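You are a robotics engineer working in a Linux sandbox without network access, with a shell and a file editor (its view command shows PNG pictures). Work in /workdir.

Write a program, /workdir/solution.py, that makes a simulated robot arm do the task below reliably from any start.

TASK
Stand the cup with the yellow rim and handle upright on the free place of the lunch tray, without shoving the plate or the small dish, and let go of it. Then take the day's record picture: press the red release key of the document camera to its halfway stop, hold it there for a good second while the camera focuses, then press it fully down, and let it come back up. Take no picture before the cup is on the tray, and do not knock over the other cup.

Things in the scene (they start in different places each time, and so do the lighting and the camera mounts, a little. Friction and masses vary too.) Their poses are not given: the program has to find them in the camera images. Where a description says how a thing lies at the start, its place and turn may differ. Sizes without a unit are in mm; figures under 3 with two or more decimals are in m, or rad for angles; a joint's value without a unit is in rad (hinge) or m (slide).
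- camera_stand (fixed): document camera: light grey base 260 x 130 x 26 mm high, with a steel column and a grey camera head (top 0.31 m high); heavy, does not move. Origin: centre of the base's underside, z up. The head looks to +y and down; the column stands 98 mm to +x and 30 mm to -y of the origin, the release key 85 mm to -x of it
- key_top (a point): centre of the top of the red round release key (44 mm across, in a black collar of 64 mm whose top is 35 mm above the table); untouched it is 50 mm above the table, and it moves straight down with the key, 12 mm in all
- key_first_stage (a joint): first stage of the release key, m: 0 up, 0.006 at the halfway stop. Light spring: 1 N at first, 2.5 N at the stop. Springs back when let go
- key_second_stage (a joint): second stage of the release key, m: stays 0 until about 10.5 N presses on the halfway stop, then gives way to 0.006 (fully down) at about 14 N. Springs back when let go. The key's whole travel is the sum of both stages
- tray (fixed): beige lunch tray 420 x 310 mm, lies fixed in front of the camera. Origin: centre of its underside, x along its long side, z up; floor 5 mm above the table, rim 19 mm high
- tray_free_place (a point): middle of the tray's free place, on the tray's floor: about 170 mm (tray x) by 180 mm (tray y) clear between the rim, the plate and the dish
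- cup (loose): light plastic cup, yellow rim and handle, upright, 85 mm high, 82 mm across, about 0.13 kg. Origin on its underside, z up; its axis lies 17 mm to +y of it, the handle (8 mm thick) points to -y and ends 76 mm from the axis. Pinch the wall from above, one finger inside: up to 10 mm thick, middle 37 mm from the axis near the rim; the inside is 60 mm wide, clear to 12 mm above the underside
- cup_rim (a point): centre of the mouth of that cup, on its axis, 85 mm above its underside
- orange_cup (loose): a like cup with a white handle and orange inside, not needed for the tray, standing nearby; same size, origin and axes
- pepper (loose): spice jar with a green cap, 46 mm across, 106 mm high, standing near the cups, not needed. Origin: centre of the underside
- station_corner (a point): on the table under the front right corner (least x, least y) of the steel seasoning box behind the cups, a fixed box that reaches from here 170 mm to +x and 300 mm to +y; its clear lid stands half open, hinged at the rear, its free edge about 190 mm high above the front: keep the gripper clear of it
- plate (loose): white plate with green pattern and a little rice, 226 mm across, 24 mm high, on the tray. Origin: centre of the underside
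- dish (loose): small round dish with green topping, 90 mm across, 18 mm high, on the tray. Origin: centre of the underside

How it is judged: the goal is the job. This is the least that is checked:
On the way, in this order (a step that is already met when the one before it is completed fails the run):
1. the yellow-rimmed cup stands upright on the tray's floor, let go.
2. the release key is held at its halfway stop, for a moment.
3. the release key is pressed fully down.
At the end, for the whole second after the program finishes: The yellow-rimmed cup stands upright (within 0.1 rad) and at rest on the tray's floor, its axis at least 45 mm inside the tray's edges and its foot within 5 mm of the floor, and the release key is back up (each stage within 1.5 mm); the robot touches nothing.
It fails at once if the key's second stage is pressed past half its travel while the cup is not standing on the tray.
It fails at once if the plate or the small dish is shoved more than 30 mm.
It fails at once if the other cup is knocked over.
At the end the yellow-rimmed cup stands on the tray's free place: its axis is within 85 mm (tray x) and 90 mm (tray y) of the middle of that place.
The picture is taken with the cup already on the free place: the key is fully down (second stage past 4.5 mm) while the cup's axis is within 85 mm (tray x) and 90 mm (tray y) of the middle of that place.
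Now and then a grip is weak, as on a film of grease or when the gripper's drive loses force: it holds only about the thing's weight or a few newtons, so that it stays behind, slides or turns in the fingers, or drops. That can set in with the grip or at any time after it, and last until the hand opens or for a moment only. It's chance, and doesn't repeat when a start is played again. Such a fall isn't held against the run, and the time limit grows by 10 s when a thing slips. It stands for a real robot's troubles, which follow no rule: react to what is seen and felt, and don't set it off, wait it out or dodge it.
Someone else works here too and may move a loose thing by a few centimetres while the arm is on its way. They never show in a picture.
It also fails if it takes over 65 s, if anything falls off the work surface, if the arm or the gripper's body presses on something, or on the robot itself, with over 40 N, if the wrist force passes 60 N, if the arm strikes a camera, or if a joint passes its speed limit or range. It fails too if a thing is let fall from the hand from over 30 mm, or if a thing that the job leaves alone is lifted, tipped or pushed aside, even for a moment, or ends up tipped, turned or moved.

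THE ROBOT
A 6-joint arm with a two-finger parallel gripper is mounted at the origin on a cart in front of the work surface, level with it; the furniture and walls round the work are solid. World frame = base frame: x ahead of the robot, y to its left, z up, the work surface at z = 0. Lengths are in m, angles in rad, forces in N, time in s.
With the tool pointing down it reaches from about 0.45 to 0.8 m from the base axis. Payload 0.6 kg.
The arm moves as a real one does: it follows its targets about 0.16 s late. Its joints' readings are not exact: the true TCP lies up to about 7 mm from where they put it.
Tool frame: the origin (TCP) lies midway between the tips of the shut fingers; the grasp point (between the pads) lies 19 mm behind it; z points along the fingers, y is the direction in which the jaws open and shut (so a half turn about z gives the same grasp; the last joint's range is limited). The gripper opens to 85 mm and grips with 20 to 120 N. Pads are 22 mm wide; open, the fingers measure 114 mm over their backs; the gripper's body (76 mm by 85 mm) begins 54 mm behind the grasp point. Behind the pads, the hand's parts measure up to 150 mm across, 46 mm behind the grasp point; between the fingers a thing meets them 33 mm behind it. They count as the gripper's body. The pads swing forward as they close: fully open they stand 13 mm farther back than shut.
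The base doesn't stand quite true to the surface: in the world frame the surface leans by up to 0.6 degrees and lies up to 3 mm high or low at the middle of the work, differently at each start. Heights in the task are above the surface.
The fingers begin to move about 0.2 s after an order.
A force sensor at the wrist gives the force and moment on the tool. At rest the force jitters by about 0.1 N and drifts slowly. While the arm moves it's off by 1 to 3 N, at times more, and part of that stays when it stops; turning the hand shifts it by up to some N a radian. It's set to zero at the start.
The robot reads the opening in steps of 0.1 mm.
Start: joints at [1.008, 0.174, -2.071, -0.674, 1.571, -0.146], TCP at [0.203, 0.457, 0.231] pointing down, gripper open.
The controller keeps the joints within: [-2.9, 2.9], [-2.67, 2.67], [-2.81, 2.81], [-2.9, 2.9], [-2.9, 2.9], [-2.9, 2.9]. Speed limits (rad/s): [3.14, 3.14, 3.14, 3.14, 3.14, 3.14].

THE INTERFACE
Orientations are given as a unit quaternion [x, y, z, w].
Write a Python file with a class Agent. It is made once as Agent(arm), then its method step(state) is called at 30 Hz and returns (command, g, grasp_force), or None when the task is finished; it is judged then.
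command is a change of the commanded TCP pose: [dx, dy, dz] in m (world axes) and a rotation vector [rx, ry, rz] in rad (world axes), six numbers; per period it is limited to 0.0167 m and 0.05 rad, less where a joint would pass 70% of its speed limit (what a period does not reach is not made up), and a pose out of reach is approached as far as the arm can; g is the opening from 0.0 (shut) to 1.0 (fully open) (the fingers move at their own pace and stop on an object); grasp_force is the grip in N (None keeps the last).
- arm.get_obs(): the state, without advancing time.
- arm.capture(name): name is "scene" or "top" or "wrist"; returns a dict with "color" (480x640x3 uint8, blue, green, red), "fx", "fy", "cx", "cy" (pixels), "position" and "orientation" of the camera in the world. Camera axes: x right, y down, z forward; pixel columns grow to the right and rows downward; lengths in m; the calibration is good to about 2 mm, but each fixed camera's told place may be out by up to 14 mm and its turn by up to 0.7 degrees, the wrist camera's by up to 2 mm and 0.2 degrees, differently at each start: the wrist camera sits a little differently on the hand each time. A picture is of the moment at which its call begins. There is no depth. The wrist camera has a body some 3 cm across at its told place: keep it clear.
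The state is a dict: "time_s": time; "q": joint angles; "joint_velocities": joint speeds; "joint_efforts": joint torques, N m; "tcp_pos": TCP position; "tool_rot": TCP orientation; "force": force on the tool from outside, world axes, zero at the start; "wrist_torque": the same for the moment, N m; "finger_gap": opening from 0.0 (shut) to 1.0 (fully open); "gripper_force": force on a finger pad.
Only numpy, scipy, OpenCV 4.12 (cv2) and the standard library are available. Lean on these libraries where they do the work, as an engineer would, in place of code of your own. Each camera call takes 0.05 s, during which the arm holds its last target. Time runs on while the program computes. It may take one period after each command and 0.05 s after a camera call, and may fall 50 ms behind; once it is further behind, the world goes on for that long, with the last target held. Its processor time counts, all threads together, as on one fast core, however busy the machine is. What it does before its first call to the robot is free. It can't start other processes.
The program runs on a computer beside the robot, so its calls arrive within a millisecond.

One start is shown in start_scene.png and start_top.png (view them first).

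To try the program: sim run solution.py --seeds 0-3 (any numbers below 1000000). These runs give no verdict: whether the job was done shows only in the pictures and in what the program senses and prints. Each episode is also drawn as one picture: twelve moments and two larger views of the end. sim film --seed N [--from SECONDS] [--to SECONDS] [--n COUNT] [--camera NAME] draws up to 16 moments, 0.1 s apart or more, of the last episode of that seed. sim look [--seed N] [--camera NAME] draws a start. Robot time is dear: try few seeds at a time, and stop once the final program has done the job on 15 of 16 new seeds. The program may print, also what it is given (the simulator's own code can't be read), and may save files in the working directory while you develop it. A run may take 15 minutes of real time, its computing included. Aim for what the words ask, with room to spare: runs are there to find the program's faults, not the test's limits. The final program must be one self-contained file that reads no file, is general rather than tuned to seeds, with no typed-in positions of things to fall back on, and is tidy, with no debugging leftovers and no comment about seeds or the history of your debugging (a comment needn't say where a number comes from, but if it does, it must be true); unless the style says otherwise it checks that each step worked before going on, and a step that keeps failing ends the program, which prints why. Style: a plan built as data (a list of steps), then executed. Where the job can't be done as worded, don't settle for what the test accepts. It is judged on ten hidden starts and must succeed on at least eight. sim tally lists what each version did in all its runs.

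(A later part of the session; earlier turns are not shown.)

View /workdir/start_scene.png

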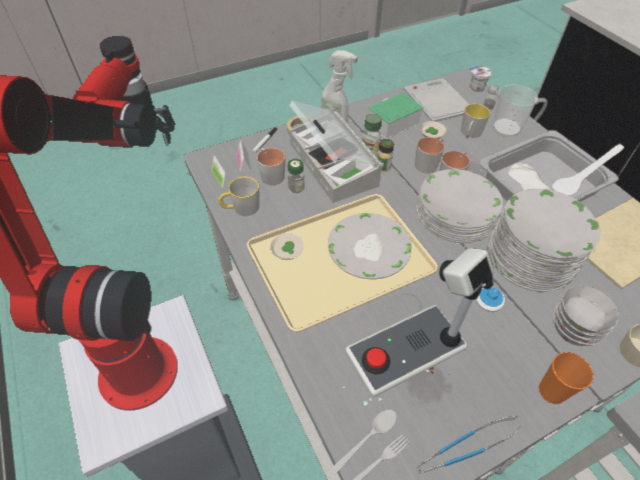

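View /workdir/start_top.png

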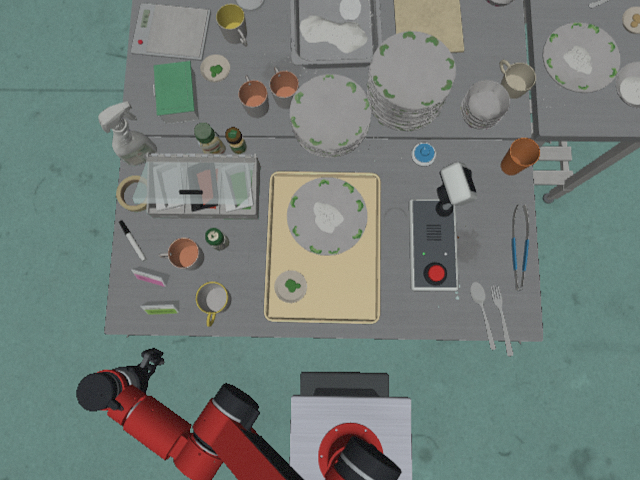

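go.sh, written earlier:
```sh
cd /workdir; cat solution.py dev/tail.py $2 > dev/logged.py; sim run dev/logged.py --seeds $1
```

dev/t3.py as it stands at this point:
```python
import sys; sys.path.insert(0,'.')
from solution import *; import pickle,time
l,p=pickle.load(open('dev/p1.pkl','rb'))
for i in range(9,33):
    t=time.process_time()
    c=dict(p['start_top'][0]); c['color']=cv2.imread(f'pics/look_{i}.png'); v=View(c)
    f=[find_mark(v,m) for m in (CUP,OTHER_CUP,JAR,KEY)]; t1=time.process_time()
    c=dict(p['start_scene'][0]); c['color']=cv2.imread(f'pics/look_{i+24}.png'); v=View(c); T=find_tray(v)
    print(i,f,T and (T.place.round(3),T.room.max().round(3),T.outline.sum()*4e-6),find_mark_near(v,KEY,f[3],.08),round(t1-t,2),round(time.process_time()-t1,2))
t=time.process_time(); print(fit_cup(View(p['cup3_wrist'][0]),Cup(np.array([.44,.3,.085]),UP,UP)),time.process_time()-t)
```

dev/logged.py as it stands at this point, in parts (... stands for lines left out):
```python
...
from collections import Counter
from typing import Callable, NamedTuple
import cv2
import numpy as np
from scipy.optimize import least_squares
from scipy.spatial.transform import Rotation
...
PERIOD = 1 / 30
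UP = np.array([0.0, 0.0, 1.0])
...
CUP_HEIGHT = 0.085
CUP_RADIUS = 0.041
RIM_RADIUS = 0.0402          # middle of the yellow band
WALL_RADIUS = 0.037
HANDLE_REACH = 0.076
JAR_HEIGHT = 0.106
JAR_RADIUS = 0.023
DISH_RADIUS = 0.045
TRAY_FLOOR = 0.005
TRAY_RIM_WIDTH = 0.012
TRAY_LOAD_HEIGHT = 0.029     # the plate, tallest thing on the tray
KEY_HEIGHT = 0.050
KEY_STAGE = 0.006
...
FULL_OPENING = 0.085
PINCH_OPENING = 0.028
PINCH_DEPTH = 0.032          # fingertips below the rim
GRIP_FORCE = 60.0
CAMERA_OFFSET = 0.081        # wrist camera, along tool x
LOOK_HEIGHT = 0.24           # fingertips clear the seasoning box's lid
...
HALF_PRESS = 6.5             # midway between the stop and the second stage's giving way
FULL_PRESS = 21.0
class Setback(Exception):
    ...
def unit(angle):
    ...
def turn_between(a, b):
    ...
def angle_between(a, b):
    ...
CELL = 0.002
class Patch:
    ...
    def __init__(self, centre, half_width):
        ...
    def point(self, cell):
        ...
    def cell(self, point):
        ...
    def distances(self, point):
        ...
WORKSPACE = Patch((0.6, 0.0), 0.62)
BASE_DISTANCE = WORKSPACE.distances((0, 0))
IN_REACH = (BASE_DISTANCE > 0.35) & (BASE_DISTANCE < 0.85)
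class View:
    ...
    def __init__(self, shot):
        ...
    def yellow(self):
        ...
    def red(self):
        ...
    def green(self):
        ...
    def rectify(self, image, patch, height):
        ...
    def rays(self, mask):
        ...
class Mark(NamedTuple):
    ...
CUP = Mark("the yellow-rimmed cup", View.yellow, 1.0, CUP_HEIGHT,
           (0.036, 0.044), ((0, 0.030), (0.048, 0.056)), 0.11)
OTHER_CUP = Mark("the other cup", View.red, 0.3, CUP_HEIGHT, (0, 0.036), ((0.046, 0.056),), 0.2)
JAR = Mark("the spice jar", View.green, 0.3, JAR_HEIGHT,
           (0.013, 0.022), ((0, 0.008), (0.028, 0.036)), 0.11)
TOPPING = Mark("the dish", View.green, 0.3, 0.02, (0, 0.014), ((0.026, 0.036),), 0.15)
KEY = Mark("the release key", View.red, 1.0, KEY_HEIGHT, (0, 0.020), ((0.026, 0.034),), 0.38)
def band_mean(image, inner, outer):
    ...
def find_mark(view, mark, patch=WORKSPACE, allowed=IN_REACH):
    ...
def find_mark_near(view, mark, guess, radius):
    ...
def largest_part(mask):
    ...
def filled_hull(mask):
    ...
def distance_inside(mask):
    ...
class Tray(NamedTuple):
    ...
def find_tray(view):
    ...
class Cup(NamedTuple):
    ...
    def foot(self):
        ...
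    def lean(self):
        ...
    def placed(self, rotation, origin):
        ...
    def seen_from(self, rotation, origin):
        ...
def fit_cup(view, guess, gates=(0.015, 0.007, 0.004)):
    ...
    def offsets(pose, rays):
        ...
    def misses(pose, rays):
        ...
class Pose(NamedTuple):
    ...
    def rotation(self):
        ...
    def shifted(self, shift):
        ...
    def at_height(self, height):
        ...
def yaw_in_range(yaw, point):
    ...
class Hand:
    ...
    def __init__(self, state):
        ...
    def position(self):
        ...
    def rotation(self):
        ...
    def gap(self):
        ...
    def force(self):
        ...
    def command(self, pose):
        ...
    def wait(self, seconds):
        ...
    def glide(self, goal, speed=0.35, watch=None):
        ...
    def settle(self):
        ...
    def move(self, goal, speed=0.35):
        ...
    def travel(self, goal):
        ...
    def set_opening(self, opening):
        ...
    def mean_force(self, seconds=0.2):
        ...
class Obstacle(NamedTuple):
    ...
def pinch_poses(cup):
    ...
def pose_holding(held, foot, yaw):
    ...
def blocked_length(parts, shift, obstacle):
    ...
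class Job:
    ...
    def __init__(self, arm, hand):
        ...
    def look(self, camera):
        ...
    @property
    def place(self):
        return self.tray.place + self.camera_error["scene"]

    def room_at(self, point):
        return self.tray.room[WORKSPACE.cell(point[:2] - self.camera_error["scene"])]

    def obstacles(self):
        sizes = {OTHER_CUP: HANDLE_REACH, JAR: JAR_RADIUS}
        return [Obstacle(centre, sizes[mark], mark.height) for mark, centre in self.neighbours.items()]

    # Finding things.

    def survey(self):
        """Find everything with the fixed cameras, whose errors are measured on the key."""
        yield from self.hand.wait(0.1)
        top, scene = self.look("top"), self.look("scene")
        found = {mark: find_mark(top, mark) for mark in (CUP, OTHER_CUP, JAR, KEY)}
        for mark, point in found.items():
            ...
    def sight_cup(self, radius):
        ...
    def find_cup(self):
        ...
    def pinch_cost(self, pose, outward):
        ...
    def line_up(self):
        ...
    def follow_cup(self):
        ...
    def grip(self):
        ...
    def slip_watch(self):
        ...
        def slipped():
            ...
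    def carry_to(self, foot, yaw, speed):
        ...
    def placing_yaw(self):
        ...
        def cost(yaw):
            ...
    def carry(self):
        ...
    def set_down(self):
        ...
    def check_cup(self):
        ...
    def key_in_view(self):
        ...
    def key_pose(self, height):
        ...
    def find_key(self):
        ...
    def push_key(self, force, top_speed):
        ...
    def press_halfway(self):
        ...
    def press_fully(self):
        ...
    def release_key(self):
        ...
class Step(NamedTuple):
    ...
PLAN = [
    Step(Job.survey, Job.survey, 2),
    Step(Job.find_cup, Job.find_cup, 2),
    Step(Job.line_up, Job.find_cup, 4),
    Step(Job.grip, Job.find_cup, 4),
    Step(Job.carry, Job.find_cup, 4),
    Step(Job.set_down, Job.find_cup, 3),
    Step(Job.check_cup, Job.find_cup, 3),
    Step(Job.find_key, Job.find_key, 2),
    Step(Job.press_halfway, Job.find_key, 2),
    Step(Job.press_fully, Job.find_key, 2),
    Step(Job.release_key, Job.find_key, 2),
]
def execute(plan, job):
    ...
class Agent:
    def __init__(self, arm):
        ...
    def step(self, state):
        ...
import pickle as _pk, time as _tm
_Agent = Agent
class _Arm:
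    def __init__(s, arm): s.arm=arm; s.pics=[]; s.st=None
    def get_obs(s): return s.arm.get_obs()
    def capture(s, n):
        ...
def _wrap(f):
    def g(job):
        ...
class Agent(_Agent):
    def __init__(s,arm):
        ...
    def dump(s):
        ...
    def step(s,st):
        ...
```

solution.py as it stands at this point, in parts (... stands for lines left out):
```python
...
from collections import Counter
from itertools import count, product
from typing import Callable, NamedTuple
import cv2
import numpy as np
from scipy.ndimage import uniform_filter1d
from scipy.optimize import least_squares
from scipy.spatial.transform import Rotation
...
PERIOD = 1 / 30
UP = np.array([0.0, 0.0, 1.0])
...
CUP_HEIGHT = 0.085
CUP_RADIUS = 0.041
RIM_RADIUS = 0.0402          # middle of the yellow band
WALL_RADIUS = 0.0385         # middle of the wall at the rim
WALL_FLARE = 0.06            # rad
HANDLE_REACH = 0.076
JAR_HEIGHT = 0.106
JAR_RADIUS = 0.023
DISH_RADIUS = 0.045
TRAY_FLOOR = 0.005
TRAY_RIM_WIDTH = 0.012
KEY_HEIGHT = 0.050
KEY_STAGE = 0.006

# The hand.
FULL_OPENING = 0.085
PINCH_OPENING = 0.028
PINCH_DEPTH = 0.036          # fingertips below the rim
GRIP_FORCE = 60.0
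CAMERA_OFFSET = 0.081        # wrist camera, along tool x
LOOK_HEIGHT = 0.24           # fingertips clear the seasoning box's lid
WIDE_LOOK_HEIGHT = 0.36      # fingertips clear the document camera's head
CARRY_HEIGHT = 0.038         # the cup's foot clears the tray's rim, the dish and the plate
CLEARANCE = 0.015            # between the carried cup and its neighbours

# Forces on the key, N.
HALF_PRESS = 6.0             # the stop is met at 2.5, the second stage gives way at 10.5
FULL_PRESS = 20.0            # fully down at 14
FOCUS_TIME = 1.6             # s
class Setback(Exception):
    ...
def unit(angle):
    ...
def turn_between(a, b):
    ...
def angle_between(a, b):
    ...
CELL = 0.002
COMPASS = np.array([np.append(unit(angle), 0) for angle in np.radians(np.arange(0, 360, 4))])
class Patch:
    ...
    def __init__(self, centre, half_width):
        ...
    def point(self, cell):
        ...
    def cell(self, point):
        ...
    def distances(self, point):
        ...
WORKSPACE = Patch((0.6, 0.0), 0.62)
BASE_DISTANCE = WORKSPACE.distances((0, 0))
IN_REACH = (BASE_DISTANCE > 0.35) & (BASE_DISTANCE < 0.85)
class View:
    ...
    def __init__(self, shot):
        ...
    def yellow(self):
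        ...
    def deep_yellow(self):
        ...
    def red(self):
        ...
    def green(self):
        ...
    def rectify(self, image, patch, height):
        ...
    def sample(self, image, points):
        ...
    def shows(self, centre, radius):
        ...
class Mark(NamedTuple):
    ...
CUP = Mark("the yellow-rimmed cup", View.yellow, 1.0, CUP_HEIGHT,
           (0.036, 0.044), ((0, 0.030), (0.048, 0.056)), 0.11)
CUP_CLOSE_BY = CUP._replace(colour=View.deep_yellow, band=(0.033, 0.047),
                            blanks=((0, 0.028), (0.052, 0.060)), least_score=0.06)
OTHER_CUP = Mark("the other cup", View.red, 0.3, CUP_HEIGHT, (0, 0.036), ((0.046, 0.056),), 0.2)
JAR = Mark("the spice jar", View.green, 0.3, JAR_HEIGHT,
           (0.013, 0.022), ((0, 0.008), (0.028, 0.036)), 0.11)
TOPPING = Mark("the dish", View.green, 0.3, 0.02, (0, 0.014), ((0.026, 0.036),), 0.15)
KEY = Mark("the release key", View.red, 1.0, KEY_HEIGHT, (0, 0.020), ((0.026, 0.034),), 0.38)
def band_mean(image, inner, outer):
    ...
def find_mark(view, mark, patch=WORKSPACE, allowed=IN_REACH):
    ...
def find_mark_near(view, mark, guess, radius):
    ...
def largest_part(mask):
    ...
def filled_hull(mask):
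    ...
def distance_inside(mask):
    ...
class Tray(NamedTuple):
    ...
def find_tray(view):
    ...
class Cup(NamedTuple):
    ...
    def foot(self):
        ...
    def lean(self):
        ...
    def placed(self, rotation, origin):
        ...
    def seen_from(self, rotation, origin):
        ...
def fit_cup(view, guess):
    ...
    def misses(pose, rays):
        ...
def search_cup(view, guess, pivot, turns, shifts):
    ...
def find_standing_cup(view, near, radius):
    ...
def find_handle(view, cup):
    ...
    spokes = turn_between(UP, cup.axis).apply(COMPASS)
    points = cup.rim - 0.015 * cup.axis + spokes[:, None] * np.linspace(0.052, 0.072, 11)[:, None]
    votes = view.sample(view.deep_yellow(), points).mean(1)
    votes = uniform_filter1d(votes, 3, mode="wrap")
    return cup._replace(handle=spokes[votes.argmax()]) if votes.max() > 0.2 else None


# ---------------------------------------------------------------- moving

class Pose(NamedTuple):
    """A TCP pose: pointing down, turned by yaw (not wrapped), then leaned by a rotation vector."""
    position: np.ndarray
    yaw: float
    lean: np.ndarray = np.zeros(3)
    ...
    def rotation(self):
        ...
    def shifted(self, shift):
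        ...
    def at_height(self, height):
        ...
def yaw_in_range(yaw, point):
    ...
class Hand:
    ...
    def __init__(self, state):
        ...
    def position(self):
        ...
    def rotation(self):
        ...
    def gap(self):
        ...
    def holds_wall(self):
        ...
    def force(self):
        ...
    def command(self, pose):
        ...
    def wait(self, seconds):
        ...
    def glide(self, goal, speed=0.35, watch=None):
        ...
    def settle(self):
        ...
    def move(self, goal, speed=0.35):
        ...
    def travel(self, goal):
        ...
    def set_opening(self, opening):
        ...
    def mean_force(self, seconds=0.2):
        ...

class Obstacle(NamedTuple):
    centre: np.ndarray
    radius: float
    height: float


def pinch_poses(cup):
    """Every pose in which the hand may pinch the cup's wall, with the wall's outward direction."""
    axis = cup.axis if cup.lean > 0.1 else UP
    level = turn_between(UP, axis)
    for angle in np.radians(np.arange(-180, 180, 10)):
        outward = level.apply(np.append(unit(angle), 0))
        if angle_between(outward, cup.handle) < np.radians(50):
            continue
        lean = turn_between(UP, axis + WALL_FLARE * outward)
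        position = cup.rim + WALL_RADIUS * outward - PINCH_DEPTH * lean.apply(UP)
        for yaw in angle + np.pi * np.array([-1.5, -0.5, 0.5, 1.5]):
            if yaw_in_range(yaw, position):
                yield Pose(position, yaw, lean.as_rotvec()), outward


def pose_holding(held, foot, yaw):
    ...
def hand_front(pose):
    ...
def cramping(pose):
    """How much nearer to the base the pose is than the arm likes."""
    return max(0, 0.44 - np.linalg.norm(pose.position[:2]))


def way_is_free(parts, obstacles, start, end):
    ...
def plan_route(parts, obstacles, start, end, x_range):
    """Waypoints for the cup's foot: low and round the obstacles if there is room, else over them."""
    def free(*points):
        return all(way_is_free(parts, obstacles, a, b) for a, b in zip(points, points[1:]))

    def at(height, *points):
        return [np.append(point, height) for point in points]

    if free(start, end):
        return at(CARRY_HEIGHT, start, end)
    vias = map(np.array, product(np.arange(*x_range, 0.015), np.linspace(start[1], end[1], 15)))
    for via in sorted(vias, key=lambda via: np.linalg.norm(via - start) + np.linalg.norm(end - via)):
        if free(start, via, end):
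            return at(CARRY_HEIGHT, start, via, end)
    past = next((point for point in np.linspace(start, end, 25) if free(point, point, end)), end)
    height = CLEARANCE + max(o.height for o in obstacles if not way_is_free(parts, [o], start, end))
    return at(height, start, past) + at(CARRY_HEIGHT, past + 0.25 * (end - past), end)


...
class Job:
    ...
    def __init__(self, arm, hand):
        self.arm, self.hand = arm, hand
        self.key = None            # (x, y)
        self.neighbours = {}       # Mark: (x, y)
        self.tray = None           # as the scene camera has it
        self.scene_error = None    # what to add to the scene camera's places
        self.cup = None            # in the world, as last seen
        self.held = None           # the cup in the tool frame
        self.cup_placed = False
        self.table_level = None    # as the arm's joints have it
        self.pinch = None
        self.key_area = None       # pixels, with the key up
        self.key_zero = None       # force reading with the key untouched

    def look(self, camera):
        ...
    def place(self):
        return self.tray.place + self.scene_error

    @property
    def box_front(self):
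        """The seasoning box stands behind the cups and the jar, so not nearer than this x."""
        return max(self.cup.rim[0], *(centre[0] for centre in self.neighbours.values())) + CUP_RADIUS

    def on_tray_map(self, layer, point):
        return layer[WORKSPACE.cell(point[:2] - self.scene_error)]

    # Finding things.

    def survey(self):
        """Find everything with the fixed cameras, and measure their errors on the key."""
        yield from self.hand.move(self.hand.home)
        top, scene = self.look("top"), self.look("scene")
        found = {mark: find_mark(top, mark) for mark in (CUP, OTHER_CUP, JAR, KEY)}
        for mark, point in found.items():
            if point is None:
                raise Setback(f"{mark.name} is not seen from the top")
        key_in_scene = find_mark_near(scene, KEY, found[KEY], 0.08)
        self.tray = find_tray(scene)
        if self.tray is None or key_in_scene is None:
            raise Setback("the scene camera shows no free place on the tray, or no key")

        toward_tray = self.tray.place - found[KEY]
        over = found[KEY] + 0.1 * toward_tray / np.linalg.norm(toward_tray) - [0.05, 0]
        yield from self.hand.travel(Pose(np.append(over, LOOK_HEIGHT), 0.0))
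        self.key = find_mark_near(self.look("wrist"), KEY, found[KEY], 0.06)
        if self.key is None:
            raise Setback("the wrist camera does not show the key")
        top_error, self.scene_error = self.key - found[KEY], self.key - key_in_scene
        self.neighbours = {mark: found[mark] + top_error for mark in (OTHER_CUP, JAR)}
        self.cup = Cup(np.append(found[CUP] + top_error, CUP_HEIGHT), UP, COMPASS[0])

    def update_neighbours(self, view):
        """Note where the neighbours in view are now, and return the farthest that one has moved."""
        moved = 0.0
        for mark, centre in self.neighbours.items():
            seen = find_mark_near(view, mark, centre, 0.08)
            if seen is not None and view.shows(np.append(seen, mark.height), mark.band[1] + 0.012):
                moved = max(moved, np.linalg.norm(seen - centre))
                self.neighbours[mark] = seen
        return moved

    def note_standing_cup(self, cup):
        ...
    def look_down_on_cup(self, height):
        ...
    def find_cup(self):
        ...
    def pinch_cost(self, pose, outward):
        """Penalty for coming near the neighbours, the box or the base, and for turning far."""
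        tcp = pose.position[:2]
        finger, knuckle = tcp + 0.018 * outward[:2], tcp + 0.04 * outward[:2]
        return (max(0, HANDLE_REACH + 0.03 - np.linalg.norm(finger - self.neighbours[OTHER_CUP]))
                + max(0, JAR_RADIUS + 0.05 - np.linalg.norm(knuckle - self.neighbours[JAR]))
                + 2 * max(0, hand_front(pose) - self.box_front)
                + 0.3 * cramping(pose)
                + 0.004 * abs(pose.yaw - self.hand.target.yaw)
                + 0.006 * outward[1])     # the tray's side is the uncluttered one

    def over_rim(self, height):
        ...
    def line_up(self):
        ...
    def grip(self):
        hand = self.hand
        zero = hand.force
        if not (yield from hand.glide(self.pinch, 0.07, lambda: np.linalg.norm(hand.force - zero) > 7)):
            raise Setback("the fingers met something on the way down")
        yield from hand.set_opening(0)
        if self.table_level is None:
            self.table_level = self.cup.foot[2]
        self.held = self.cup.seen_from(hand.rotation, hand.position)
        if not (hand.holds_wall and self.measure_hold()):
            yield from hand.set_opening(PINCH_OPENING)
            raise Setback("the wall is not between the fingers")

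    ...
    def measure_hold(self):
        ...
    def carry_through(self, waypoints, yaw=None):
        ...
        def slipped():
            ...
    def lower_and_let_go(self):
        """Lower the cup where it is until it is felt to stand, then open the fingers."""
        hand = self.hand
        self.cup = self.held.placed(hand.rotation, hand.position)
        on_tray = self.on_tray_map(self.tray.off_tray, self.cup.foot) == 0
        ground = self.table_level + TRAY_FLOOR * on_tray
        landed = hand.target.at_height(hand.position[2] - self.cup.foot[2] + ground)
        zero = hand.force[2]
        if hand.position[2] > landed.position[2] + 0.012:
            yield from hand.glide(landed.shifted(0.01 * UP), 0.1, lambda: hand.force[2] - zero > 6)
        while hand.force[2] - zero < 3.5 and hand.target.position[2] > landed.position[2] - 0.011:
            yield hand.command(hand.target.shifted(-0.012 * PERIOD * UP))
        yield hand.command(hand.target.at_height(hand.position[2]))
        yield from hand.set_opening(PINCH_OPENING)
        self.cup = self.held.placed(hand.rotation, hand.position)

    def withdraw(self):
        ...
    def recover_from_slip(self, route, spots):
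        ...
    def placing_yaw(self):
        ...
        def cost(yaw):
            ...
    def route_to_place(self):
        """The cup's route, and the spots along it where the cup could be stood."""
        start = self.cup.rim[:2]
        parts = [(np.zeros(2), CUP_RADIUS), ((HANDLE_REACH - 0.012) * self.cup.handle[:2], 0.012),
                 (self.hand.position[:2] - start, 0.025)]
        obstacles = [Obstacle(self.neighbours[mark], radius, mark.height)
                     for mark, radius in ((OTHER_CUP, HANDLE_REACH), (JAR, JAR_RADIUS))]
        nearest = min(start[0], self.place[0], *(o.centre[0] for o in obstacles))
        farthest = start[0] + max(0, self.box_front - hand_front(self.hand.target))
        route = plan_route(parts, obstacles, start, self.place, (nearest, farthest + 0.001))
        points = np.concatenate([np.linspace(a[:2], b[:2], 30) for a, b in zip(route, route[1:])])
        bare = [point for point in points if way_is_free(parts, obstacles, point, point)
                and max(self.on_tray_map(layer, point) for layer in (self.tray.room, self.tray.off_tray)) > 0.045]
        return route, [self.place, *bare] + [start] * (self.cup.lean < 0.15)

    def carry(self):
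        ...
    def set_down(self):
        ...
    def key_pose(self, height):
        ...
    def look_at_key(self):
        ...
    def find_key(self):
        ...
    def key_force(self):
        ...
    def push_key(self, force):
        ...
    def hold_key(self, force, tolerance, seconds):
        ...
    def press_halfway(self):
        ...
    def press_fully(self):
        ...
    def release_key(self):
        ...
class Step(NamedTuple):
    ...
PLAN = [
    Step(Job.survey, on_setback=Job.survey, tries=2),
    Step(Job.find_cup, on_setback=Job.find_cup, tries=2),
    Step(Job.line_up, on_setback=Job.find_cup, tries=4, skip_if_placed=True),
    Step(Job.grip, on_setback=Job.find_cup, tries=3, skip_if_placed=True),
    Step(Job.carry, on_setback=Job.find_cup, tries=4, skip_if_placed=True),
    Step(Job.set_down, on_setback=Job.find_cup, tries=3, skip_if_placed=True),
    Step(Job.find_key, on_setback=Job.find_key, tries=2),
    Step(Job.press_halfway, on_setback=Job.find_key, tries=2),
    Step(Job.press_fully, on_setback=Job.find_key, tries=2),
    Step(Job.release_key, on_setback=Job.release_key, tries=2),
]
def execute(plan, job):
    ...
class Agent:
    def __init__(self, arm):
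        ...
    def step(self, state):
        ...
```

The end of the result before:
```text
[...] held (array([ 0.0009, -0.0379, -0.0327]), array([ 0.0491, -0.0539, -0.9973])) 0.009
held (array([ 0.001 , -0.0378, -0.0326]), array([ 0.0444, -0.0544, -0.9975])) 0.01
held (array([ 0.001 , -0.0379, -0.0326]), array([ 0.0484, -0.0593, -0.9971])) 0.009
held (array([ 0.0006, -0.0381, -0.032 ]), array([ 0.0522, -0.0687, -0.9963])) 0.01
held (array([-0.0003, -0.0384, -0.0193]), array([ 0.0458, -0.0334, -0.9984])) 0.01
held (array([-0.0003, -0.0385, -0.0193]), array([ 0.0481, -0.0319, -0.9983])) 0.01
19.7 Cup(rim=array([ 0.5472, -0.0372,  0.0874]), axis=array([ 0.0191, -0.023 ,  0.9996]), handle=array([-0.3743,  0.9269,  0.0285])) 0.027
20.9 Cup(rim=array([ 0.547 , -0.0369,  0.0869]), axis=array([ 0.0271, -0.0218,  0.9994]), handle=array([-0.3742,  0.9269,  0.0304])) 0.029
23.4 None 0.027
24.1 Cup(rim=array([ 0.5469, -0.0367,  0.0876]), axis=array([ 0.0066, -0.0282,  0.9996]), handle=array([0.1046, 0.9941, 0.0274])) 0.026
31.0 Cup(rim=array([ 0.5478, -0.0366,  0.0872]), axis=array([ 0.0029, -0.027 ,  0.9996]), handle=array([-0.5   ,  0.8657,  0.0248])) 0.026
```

```bash
cd /workdir; cat > dev/ed.py <<'E'
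s=open('solution.py').read()
def sub(a,b):
    global s
    assert s.count(a)==1,(a,s.count(a)); s=s.replace(a,b); open('solution.py','w').write(s)
def between(a,b,new):
    global s
    i=s.index(a); j=s.index(b,i); s=s[:i]+new+s[j:]; open('solution.py','w').write(s)
E
python3 - <<'E'
exec(open('dev/ed.py').read())
between("        landed = hand.target.at_height(","        yield hand.command(hand.target.at_height(hand.position[2]))",'''        landed = hand.position[2] - self.cup.foot[2] + ground
        zero = hand.force[2]
        while (height := hand.target.position[2] - landed) > -0.011:
            yield hand.command(hand.target.shifted(-max(0.012, 1.4 * height) * PERIOD * UP))
            if height < 0.025 and hand.force[2] - zero > 3.5 and (yield from hand.mean_force())[2] - zero > 3.5:
                break
''')
sub("hand.glide(self.pinch, 0.07,","hand.glide(self.pinch, 0.05,")
sub("GRIP_FORCE = 60.0","GRIP_FORCE = 50.0")
E
bash dev/go.sh 1-4
```

```text
seed 1: stopped at 10.95 s: the program stopped with an error, or used up its computing time (10.95 s, 0.12 s of it while the program computed)
  peaks (forces smoothed over 0.04 s; joint_speed as a share of its limit): {'wrist_N': 1.61, 'joint_speed': 0.34}
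  printed:
    Traceback (most recent call last):
      File "/workdir/dev/logged.py", line 899, in step
        try: r=super().step(st)
               ~~~~~~~~~~~~^^^^
      File "/workdir/dev/logged.py", line 866, in step
        command = next(self.commands, None)
      File "/workdir/dev/logged.py", line 846, in execute
        yield from step.action(job)
      File "/workdir/dev/logged.py", line 883, in g
        yield from f(job)
      File "/workdir/dev/logged.py", line 730, in carry
        route, spots = self.route_to_place()
                       ~~~~~~~~~~~~~~~~~~~^^
      File "/workdir/dev/logged.py", line 724, in route_to_place
        return route, [self.place, *bare] + [start] * (self.cup.lean < 0.15)
                                            ~~~~~~~~^~~~~~~~~~~~~~~~~~~~~~~~
    TypeError: can't multiply sequence by non-int of type 'numpy.bool'
      ok survey 0.0-4.5 rim[0.408 0.238 0.085] lean0.000 gap85.0 yaw0.00 z0.2401
      ok find_cup 4.5-6.7 rim[0.4021 0.2376 0.0805] lean0.027 gap85.0 yaw0.00 z0.2400
      ok line_up 6.7-9.0 rim[0.4027 0.2376 0.0816] lean0.033 gap28.0 yaw0.00 z0.0901
      ok grip 9.0-10.8 rim[0.4027 0.2381 0.0817] lean0.051 gap4.6 yaw0.00 z0.0460
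      route [[0.403, 0.238, 0.1], [0.433, 0.124, 0.1], [0.443, 0.084, 0.038], [0.474, -0.037, 0.038]]
    log /workdir/dev/logs/15553485.pkl err [-0.006  0.01 ]
seed 2: stopped at 15.23 s: the program stopped with an error, or used up its computing time (15.23 s, 0.13 s of it while the program computed)
  peaks (forces smoothed over 0.04 s; joint_speed as a share of its limit): {'wrist_N': 1.95, 'joint_speed': 0.31}; upsets: ['cup was moved 19 mm at 7.9 s']
  printed:
    Traceback (most recent call last):
      File "/workdir/dev/logged.py", line 899, in step
        try: r=super().step(st)
               ~~~~~~~~~~~~^^^^
      File "/workdir/dev/logged.py", line 866, in step
        command = next(self.commands, None)
      File "/workdir/dev/logged.py", line 846, in execute
        yield from step.action(job)
      File "/workdir/dev/logged.py", line 883, in g
        yield from f(job)
      File "/workdir/dev/logged.py", line 730, in carry
        route, spots = self.route_to_place()
                       ~~~~~~~~~~~~~~~~~~~^^
      File "/workdir/dev/logged.py", line 724, in route_to_place
        return route, [self.place, *bare] + [start] * (self.cup.lean < 0.15)
                                            ~~~~~~~~^~~~~~~~~~~~~~~~~~~~~~~~
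    TypeError: can't multiply sequence by non-int of type 'numpy.bool'
      ok survey 0.0-4.0 rim[0.4   0.396 0.085] lean0.000 gap85.0 yaw0.00 z0.2412
      ok find_cup 4.0-7.0 rim[0.3946 0.3875 0.0796] lean0.014 gap85.0 yaw0.00 z0.2412
    8.8 s, line_up: something has been moved
      ok find_cup 8.8-10.7 rim[0.4124 0.3935 0.0796] lean0.013 gap28.0 yaw-0.35 z0.2405
      ok line_up 10.7-13.2 rim[0.4132 0.3943 0.0803] lean0.021 gap28.0 yaw-0.70 z0.0870
      ok grip 13.2-15.1 rim[0.4107 0.3952 0.0805] lean0.035 gap4.1 yaw-0.70 z0.0433
      route [[0.411, 0.395, 0.1], [0.465, 0.162, 0.1], [0.477, 0.113, 0.038], [0.512, -0.035, 0.038]]
    log /workdir/dev/logs/15560307.pkl err [ 0.008 -0.004]
seed 3: stopped at 15.36 s: the program stopped with an error, or used up its computing time (15.36 s, 0.16 s of it while the program computed)
  peaks (forces smoothed over 0.04 s; joint_speed as a share of its limit): {'wrist_N': 1.86, 'joint_speed': 0.43}; upsets: ['cup was moved 25 mm at 6.9 s']
  printed:
    Traceback (most recent call last):
      File "/workdir/dev/logged.py", line 899, in step
        try: r=super().step(st)
               ~~~~~~~~~~~~^^^^
      File "/workdir/dev/logged.py", line 866, in step
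        command = next(self.commands, None)
      File "/workdir/dev/logged.py", line 846, in execute
        yield from step.action(job)
      File "/workdir/dev/logged.py", line 883, in g
        yield from f(job)
      File "/workdir/dev/logged.py", line 730, in carry
        route, spots = self.route_to_place()
                       ~~~~~~~~~~~~~~~~~~~^^
      File "/workdir/dev/logged.py", line 724, in route_to_place
        return route, [self.place, *bare] + [start] * (self.cup.lean < 0.15)
                                            ~~~~~~~~^~~~~~~~~~~~~~~~~~~~~~~~
    TypeError: can't multiply sequence by non-int of type 'numpy.bool'
      ok survey 0.0-4.8 rim[0.544 0.426 0.085] lean0.000 gap85.0 yaw0.00 z0.2401
      ok find_cup 4.8-8.0 rim[0.5302 0.4421 0.077 ] lean0.026 gap85.0 yaw0.00 z0.2397
      ok line_up 8.0-13.4 rim[0.5308 0.4427 0.0781] lean0.019 gap28.0 yaw3.14 z0.0860
      ok grip 13.4-15.3 rim[0.531  0.4435 0.0786] lean0.020 gap3.5 yaw3.14 z0.0427
      route [[0.531, 0.444, 0.1], [0.498, 0.193, 0.1], [0.489, 0.131, 0.038], [0.464, -0.057, 0.038]]
    log /workdir/dev/logs/15557347.pkl err [0.002 0.008]
seed 4: stopped at 11.13 s: the program stopped with an error, or used up its computing time (11.13 s, 0.1 s of it while the program computed)
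  peaks (forces smoothed over 0.04 s; joint_speed as a share of its limit): {'wrist_N': 1.26, 'joint_speed': 0.29}
  printed:
    Traceback (most recent call last):
      File "/workdir/dev/logged.py", line 899, in step
        try: r=super().step(st)
               ~~~~~~~~~~~~^^^^
      File "/workdir/dev/logged.py", line 866, in step
        command = next(self.commands, None)
      File "/workdir/dev/logged.py", line 846, in execute
        yield from step.action(job)
      File "/workdir/dev/logged.py", line 883, in g
        yield from f(job)
      File "/workdir/dev/logged.py", line 730, in carry
        route, spots = self.route_to_place()
                       ~~~~~~~~~~~~~~~~~~~^^
      File "/workdir/dev/logged.py", line 724, in route_to_place
        return route, [self.place, *bare] + [start] * (self.cup.lean < 0.15)
                                            ~~~~~~~~^~~~~~~~~~~~~~~~~~~~~~~~
    TypeError: can't multiply sequence by non-int of type 'numpy.bool'
      ok survey 0.0-4.6 rim[0.522 0.256 0.085] lean0.000 gap85.0 yaw0.00 z0.2401
      ok find_cup 4.6-6.9 rim[0.5129 0.2589 0.0789] lean0.039 gap85.0 yaw0.00 z0.2400
      ok line_up 6.9-9.2 rim[0.5136 0.2586 0.0806] lean0.029 gap28.0 yaw-0.35 z0.0887
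      ok grip 9.2-11.0 rim[0.514  0.2574 0.0813] lean0.047 gap4.9 yaw-0.35 z0.0448
      route [[0.514, 0.257, 0.038], [0.548, -0.028, 0.038]]
    log /workdir/dev/logs/15553709.pkl err [0.008 0.004]
seed 1 drawn, picture: /workdir/pics/film_8_1.png
seed 2 drawn, picture: /workdir/pics/film_8_2.png
seed 3 drawn, picture: /workdir/pics/film_8_3.png
seed 4 drawn, picture: /workdir/pics/film_8_4.png
4 run
```

```bash
cd /workdir; python3 - <<'E'
exec(open('dev/ed.py').read())
sub("        return route, [self.place, *bare] + [start] * (self.cup.lean < 0.15)","        return route, [self.place, start, *bare]")
E
cat > dev/t6.py <<'E'
import sys; sys.path.insert(0,'.')
from solution import *; import pickle,time
l,p=pickle.load(open('dev/p1.pkl','rb')); tiles=[]
for i in list(range(1,7))+list(range(9,33)):
    c=dict(p['start_top'][0]); c['color']=cv2.imread(f'pics/look_{i}.png'); v=View(c)
    o=find_mark(v,OTHER_CUP)
    pts=np.append(o,.07)+COMPASS[:,None]*np.linspace(.054,.072,10)[:,None]
    a=v.sample(np.log(v.value),pts)
    e=np.abs(a-np.median(a)).mean(1)
    d=uniform_filter1d(np.abs(np.roll(a,1,0)-np.roll(a,-1,0)).mean(1),3,mode='wrap')
    P=Patch(o,.11); im=cv2.resize(v.rectify(c['color'],P,.07),None,fx=2.7,fy=2.7,interpolation=cv2.INTER_CUBIC)
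    for k in range(90):
        u=COMPASS[k,[1,0]]; cv2.line(im,tuple((150+u*110).astype(int)),tuple((150+u*(110+d[k]*150)).astype(int)),(0,0,255) if d[k]>.045 else (255,0,0),2)
    cv2.putText(im,f'{d.max():.2f} {np.median(d):.3f}',(3,20),0,.6,(255,255,255),1); tiles.append(im)
cv2.imwrite('m.png',np.vstack([np.hstack(tiles[i:i+6]) for i in range(0,30,6)]))
E
python3 dev/t6.py
```

View /workdir/m.png

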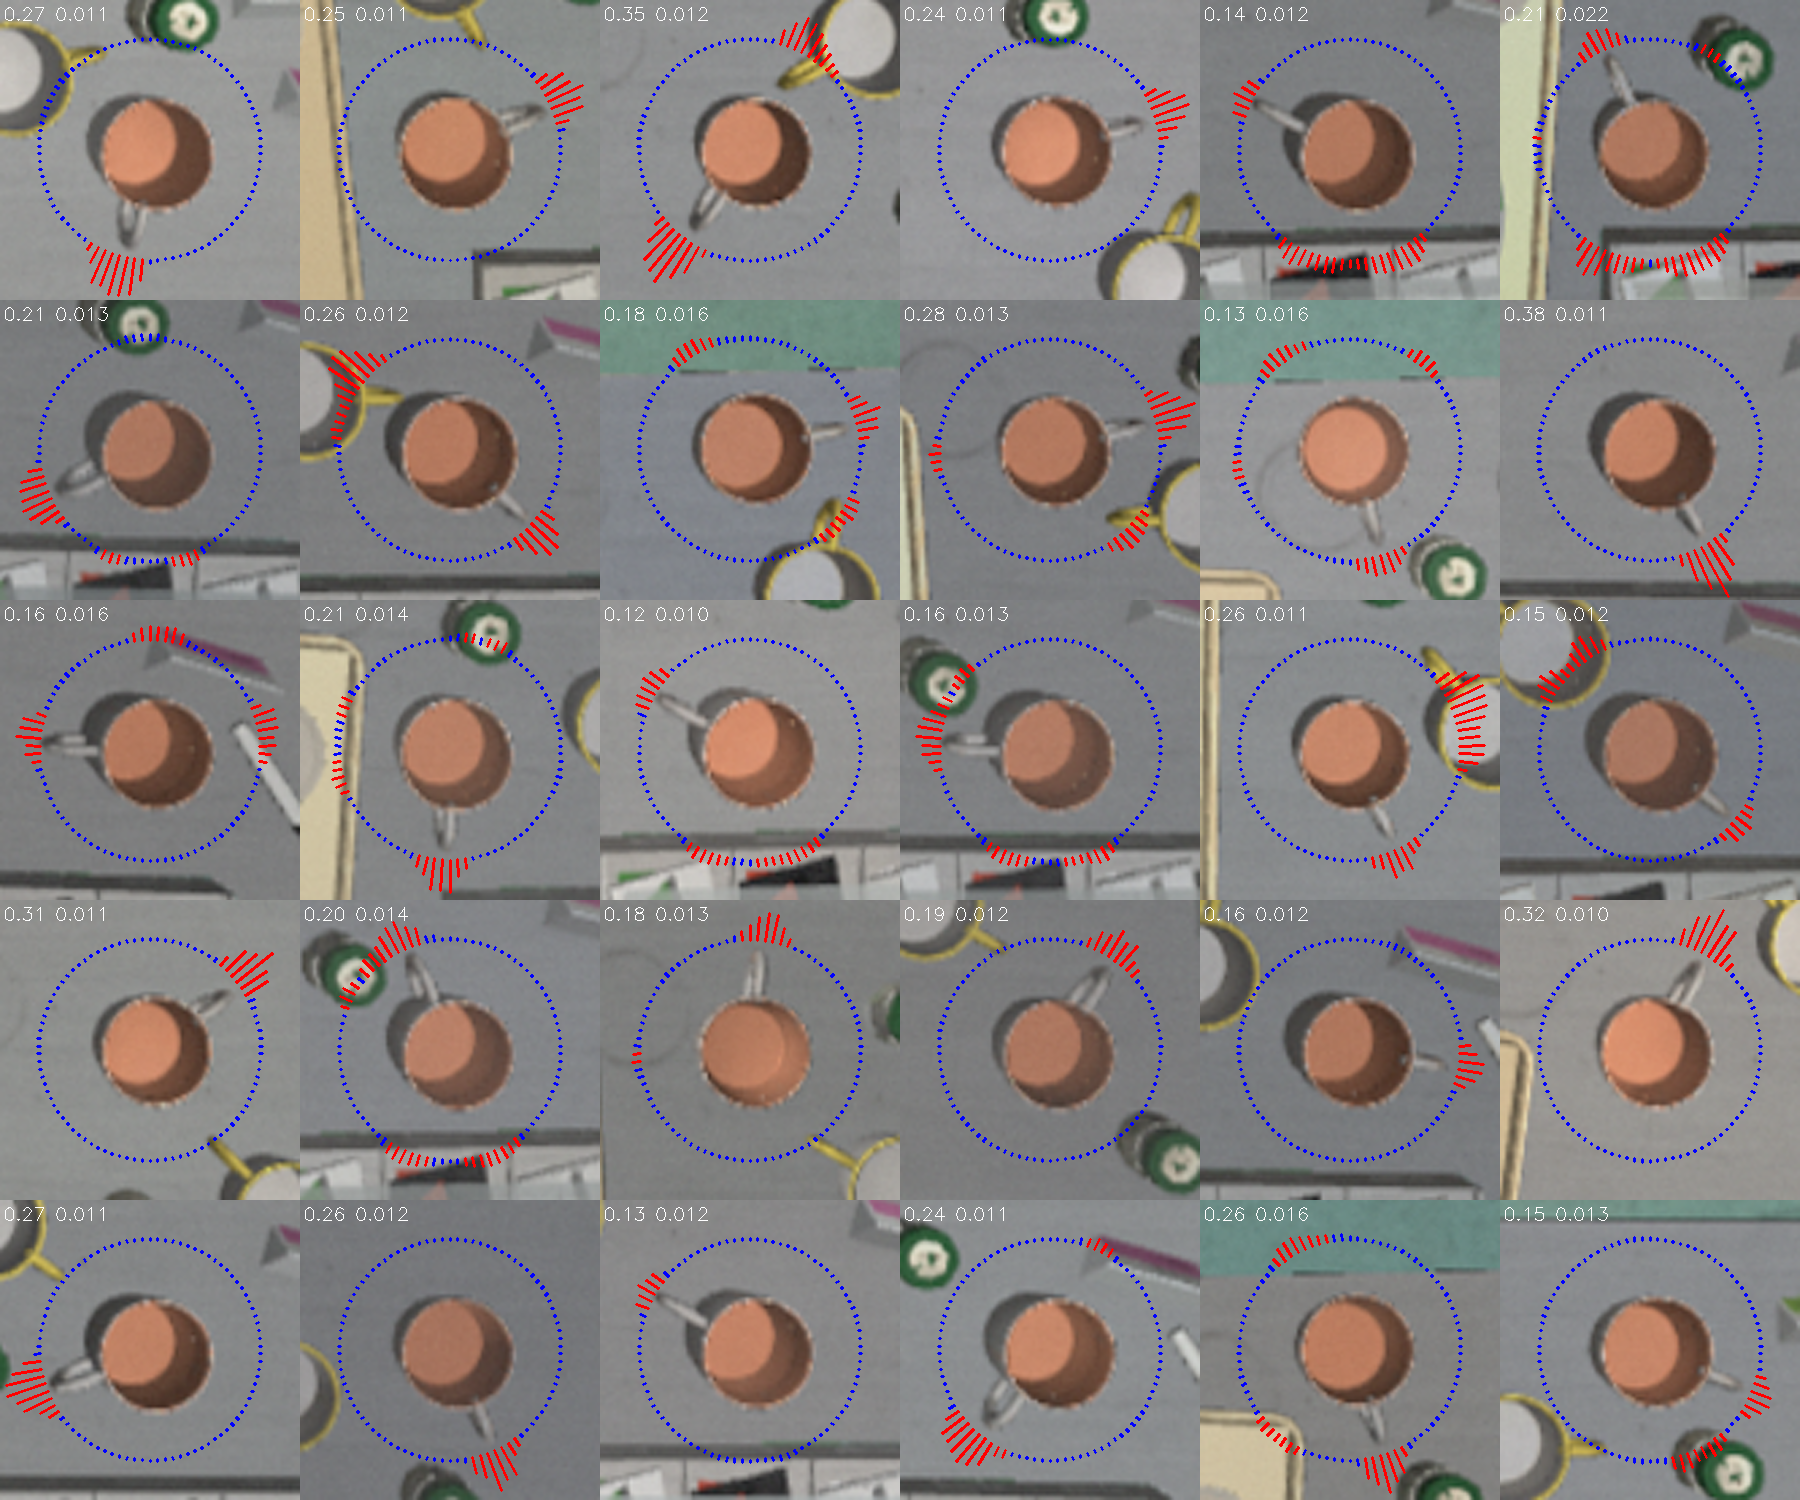

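```bash
cd /workdir; python3 - <<'E'
exec(open('dev/ed.py').read())
sub('''# ---------------------------------------------------------------- moving''','''def find_white_handle(view, centre):
    """The direction of the other cup's handle, a bright colourless ridge. None if it is in doubt."""
    points = np.append(centre, CUP_HEIGHT - 0.015) + COMPASS[:, None] * np.linspace(0.048, 0.068, 11)[:, None]
    light = view.sample(np.log(np.minimum(np.minimum(view.r, view.g), view.b)), points)
    ridge = np.median(light - np.maximum(np.roll(light, 4, axis=0), np.roll(light, -4, axis=0)), axis=1)
    best = ridge.argmax()
    rival = ridge[COMPASS @ COMPASS[best] < 0.9].max()
    return COMPASS[best, :2] if ridge[best] > max(0.06, 1.5 * rival) else None


# ---------------------------------------------------------------- moving''')
sub("        self.tray = None  ","        self.other_handle = None   # direction, if known\n        self.tray = None  ")
sub('''        self.cup = Cup(np.append(found[CUP]''','''        self.other_handle = find_white_handle(top, found[OTHER_CUP])
        self.cup = Cup(np.append(found[CUP]''')
sub('''                self.neighbours[mark] = seen
        return moved''','''                self.neighbours[mark] = seen
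                if mark is OTHER_CUP and np.linalg.norm(seen - centre) > 0.015:
                    self.other_handle = None
        return moved''')
sub('''    def on_tray_map(''','''    def obstacles(self):
        other = self.neighbours[OTHER_CUP]
        discs = [(np.zeros(2), HANDLE_REACH)] if self.other_handle is None else cup_discs(self.other_handle)
        return [Obstacle(self.neighbours[JAR], JAR_RADIUS, JAR_HEIGHT),
                *(Obstacle(other + offset, radius, CUP_HEIGHT) for offset, radius in discs)]

    def on_tray_map(''')
sub('''def pinch_poses(''','''def cup_discs(handle):
    """A cup's outline from above, as discs (offset from its axis, radius)."""
    return [(np.zeros(2), CUP_RADIUS), ((HANDLE_REACH - 0.013) * handle[:2], 0.013)]


def pinch_poses(''')
between("        parts = [(np.zeros(2), CUP_RADIUS), ((","        farthest =",'''        parts = [*cup_discs(self.cup.handle), (self.hand.position[:2] - start, 0.025)]
        obstacles = self.obstacles()
        tray_front = WORKSPACE.point(np.argwhere(self.tray.room > 0).min(0))[0] + self.scene_error[0]
        nearest = min(start[0], tray_front + 0.02, *(centre[0] for centre in self.neighbours.values()))
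''')
between("        tcp = pose.position[:2]\n        finger","                + 2 * max(0, hand_front",'''        finger = pose.position[:2] + 0.018 * outward[:2]
        knuckle = pose.position[:2] + 0.04 * outward[:2]
        gaps = [np.linalg.norm(part - o.centre) - o.radius for part in (finger, knuckle) for o in self.obstacles()]
        return (max(0, 0.045 - min(gaps))
''')
sub("        if free(start, via, end):","        if np.linalg.norm(via) > LEAST_REACH and free(start, via, end):")
sub("max(0, 0.44 - np","max(0, LEAST_REACH - np")
sub("LOOK_HEIGHT = 0.24 ","LEAST_REACH = 0.44           # from the base axis\nLOOK_HEIGHT = 0.24 ")
E
cat > dev/t7.py <<'E'
import sys; sys.path.insert(0,'.')
from solution import *; import pickle,time
l,p=pickle.load(open('dev/p1.pkl','rb')); tiles=[]; hi=0
for i in list(range(1,7))+list(range(9,33)):
    c=dict(p['start_top'][0]); c['color']=cv2.imread(f'pics/look_{i}.png'); v=View(c)
    h=Hand(l[0][1]); j=Job(None,h); j.neighbours={m:find_mark(v,m) for m in(OTHER_CUP,JAR)}; j.other_handle=find_white_handle(v,j.neighbours[OTHER_CUP])
    j.tray=find_tray(v); j.scene_error=np.zeros(2)
    if j.tray is None: print(i,'no tray'); continue
    rim=np.append(find_mark(v,CUP),.085)
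    hd=COMPASS[np.median(v.sample(v.yellow(),rim-.015*UP+COMPASS[:,None]*np.linspace(.05,.07,9)[:,None]),axis=1).argmax()]
    j.cup=Cup(rim,UP,hd); h.target=Pose(rim,0.)
    t=time.process_time(); pose,out=min(pinch_poses(j.cup),key=lambda o:j.pinch_cost(*o)); cost=j.pinch_cost(pose,out); t1=time.process_time()
    h.target=pose; h.state=dict(tcp_pos=pose.position); route,spots=j.route_to_place(); t2=time.process_time()
    j.held=j.cup.seen_from(pose.rotation,pose.position); py=j.placing_yaw(); hi+=route[0][2]>.05
    print(i,j.other_handle is not None,f'yaw {pose.yaw:.2f} {py:.2f} cost {cost:.3f} h {route[0][2]} n {len(route)} t {t1-t:.2f} {t2-t1:.2f} {time.process_time()-t2:.2f}')
    P=Patch((.5,.25),.31); im=v.rectify(c['color'],P,.075); px=lambda q:tuple(int(a) for a in P.cell(q[:2])[::-1])
    for o in j.obstacles(): cv2.circle(im,px(o.centre),int(o.radius/CELL),(0,0,255),1)
    for a,b in zip(route,route[1:]): cv2.line(im,px(a),px(b),(255,0,0) if a[2]<.05 else (255,0,255),1)
    cv2.line(im,px(pose.position-.03*out),px(pose.position+.03*out),(0,0,0),3); cv2.circle(im,px(pose.position[:2]+.081*unit(pose.yaw)),7,(0,0,0),2)
    tiles.append(im[::-1,::-1][40:270])
print(hi,len(tiles))
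while len(tiles)%6: tiles.append(tiles[0]*0)
cv2.imwrite('m.png',np.vstack([np.hstack(tiles[i:i+6]) for i in range(0,len(tiles),6)]))
E
python3 dev/t7.py
```

View /workdir/m.png

```text
1 False yaw -0.35 -0.35 cost -0.004 h 0.038 n 3 t 0.00 0.01 0.01
2 True yaw 0.00 0.35 cost -0.006 h 0.038 n 2 t 0.01 0.01 0.01
3 False yaw -0.70 -0.70 cost -0.002 h 0.1 n 4 t 0.01 0.01 0.01
4 True yaw 2.97 2.27 cost 0.010 h 0.1 n 4 t 0.01 0.02 0.00
5 True yaw -0.52 -0.52 cost -0.003 h 0.038 n 2 t 0.01 0.01 0.01
6 True yaw -0.87 0.00 cost -0.000 h 0.038 n 2 t 0.01 0.01 0.01
9 False yaw 0.00 0.00 cost -0.006 h 0.038 n 2 t 0.01 0.00 0.01
10 True yaw -0.52 -0.35 cost -0.003 h 0.038 n 3 t 0.01 0.01 0.00
11 True yaw 0.00 -0.17 cost -0.006 h 0.1 n 4 t 0.01 0.02 0.01
12 True yaw 1.05 0.70 cost 0.024 h 0.1 n 4 t 0.01 0.02 0.01
13 False yaw -1.05 -1.05 cost 0.001 h 0.121 n 4 t 0.00 0.01 0.01
14 True yaw 0.00 -0.35 cost -0.006 h 0.038 n 2 t 0.01 0.01 0.01
15 True yaw 0.00 0.17 cost -0.006 h 0.038 n 2 t 0.01 0.01 0.01
16 True yaw -1.05 -0.87 cost 0.001 h 0.121 n 4 t 0.01 0.02 0.01
17 True yaw 0.00 0.00 cost -0.006 h 0.038 n 2 t 0.01 0.01 0.01
18 no tray
19 True yaw 1.22 1.22 cost 0.007 h 0.1 n 4 t 0.01 0.02 0.01
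20 True yaw 0.35 0.35 cost -0.004 h 0.038 n 2 t 0.01 0.01 0.01
21 False yaw 1.40 1.40 cost 0.007 h 0.121 n 4 t 0.01 0.01 0.00
22 True yaw 0.00 0.35 cost -0.006 h 0.038 n 2 t 0.00 0.00 0.00
23 True yaw 1.05 1.05 cost 0.007 h 0.1 n 4 t 0.01 0.02 0.01
24 True yaw 0.00 0.00 cost -0.006 h 0.038 n 2 t 0.01 0.01 0.01
25 True yaw -0.87 -1.22 cost 0.001 h 0.121 n 4 t 0.01 0.01 0.01
26 True yaw 1.05 1.05 cost 0.001 h 0.1 n 4 t 0.01 0.02 0.01
27 no tray
28 True yaw 0.00 0.17 cost -0.006 h 0.038 n 2 t 0.01 0.01 0.01
29 True yaw 0.00 0.00 cost -0.006 h 0.038 n 2 t 0.01 0.01 0.01
30 True yaw -0.52 -0.70 cost -0.003 h 0.038 n 2 t 0.01 0.01 0.01
31 True yaw -1.57 -1.57 cost 0.006 h 0.121 n 4 t 0.00 0.01 0.00
32 True yaw -0.87 -0.70 cost -0.000 h 0.038 n 2 t 0.01 0.01 0.01
12 28
```

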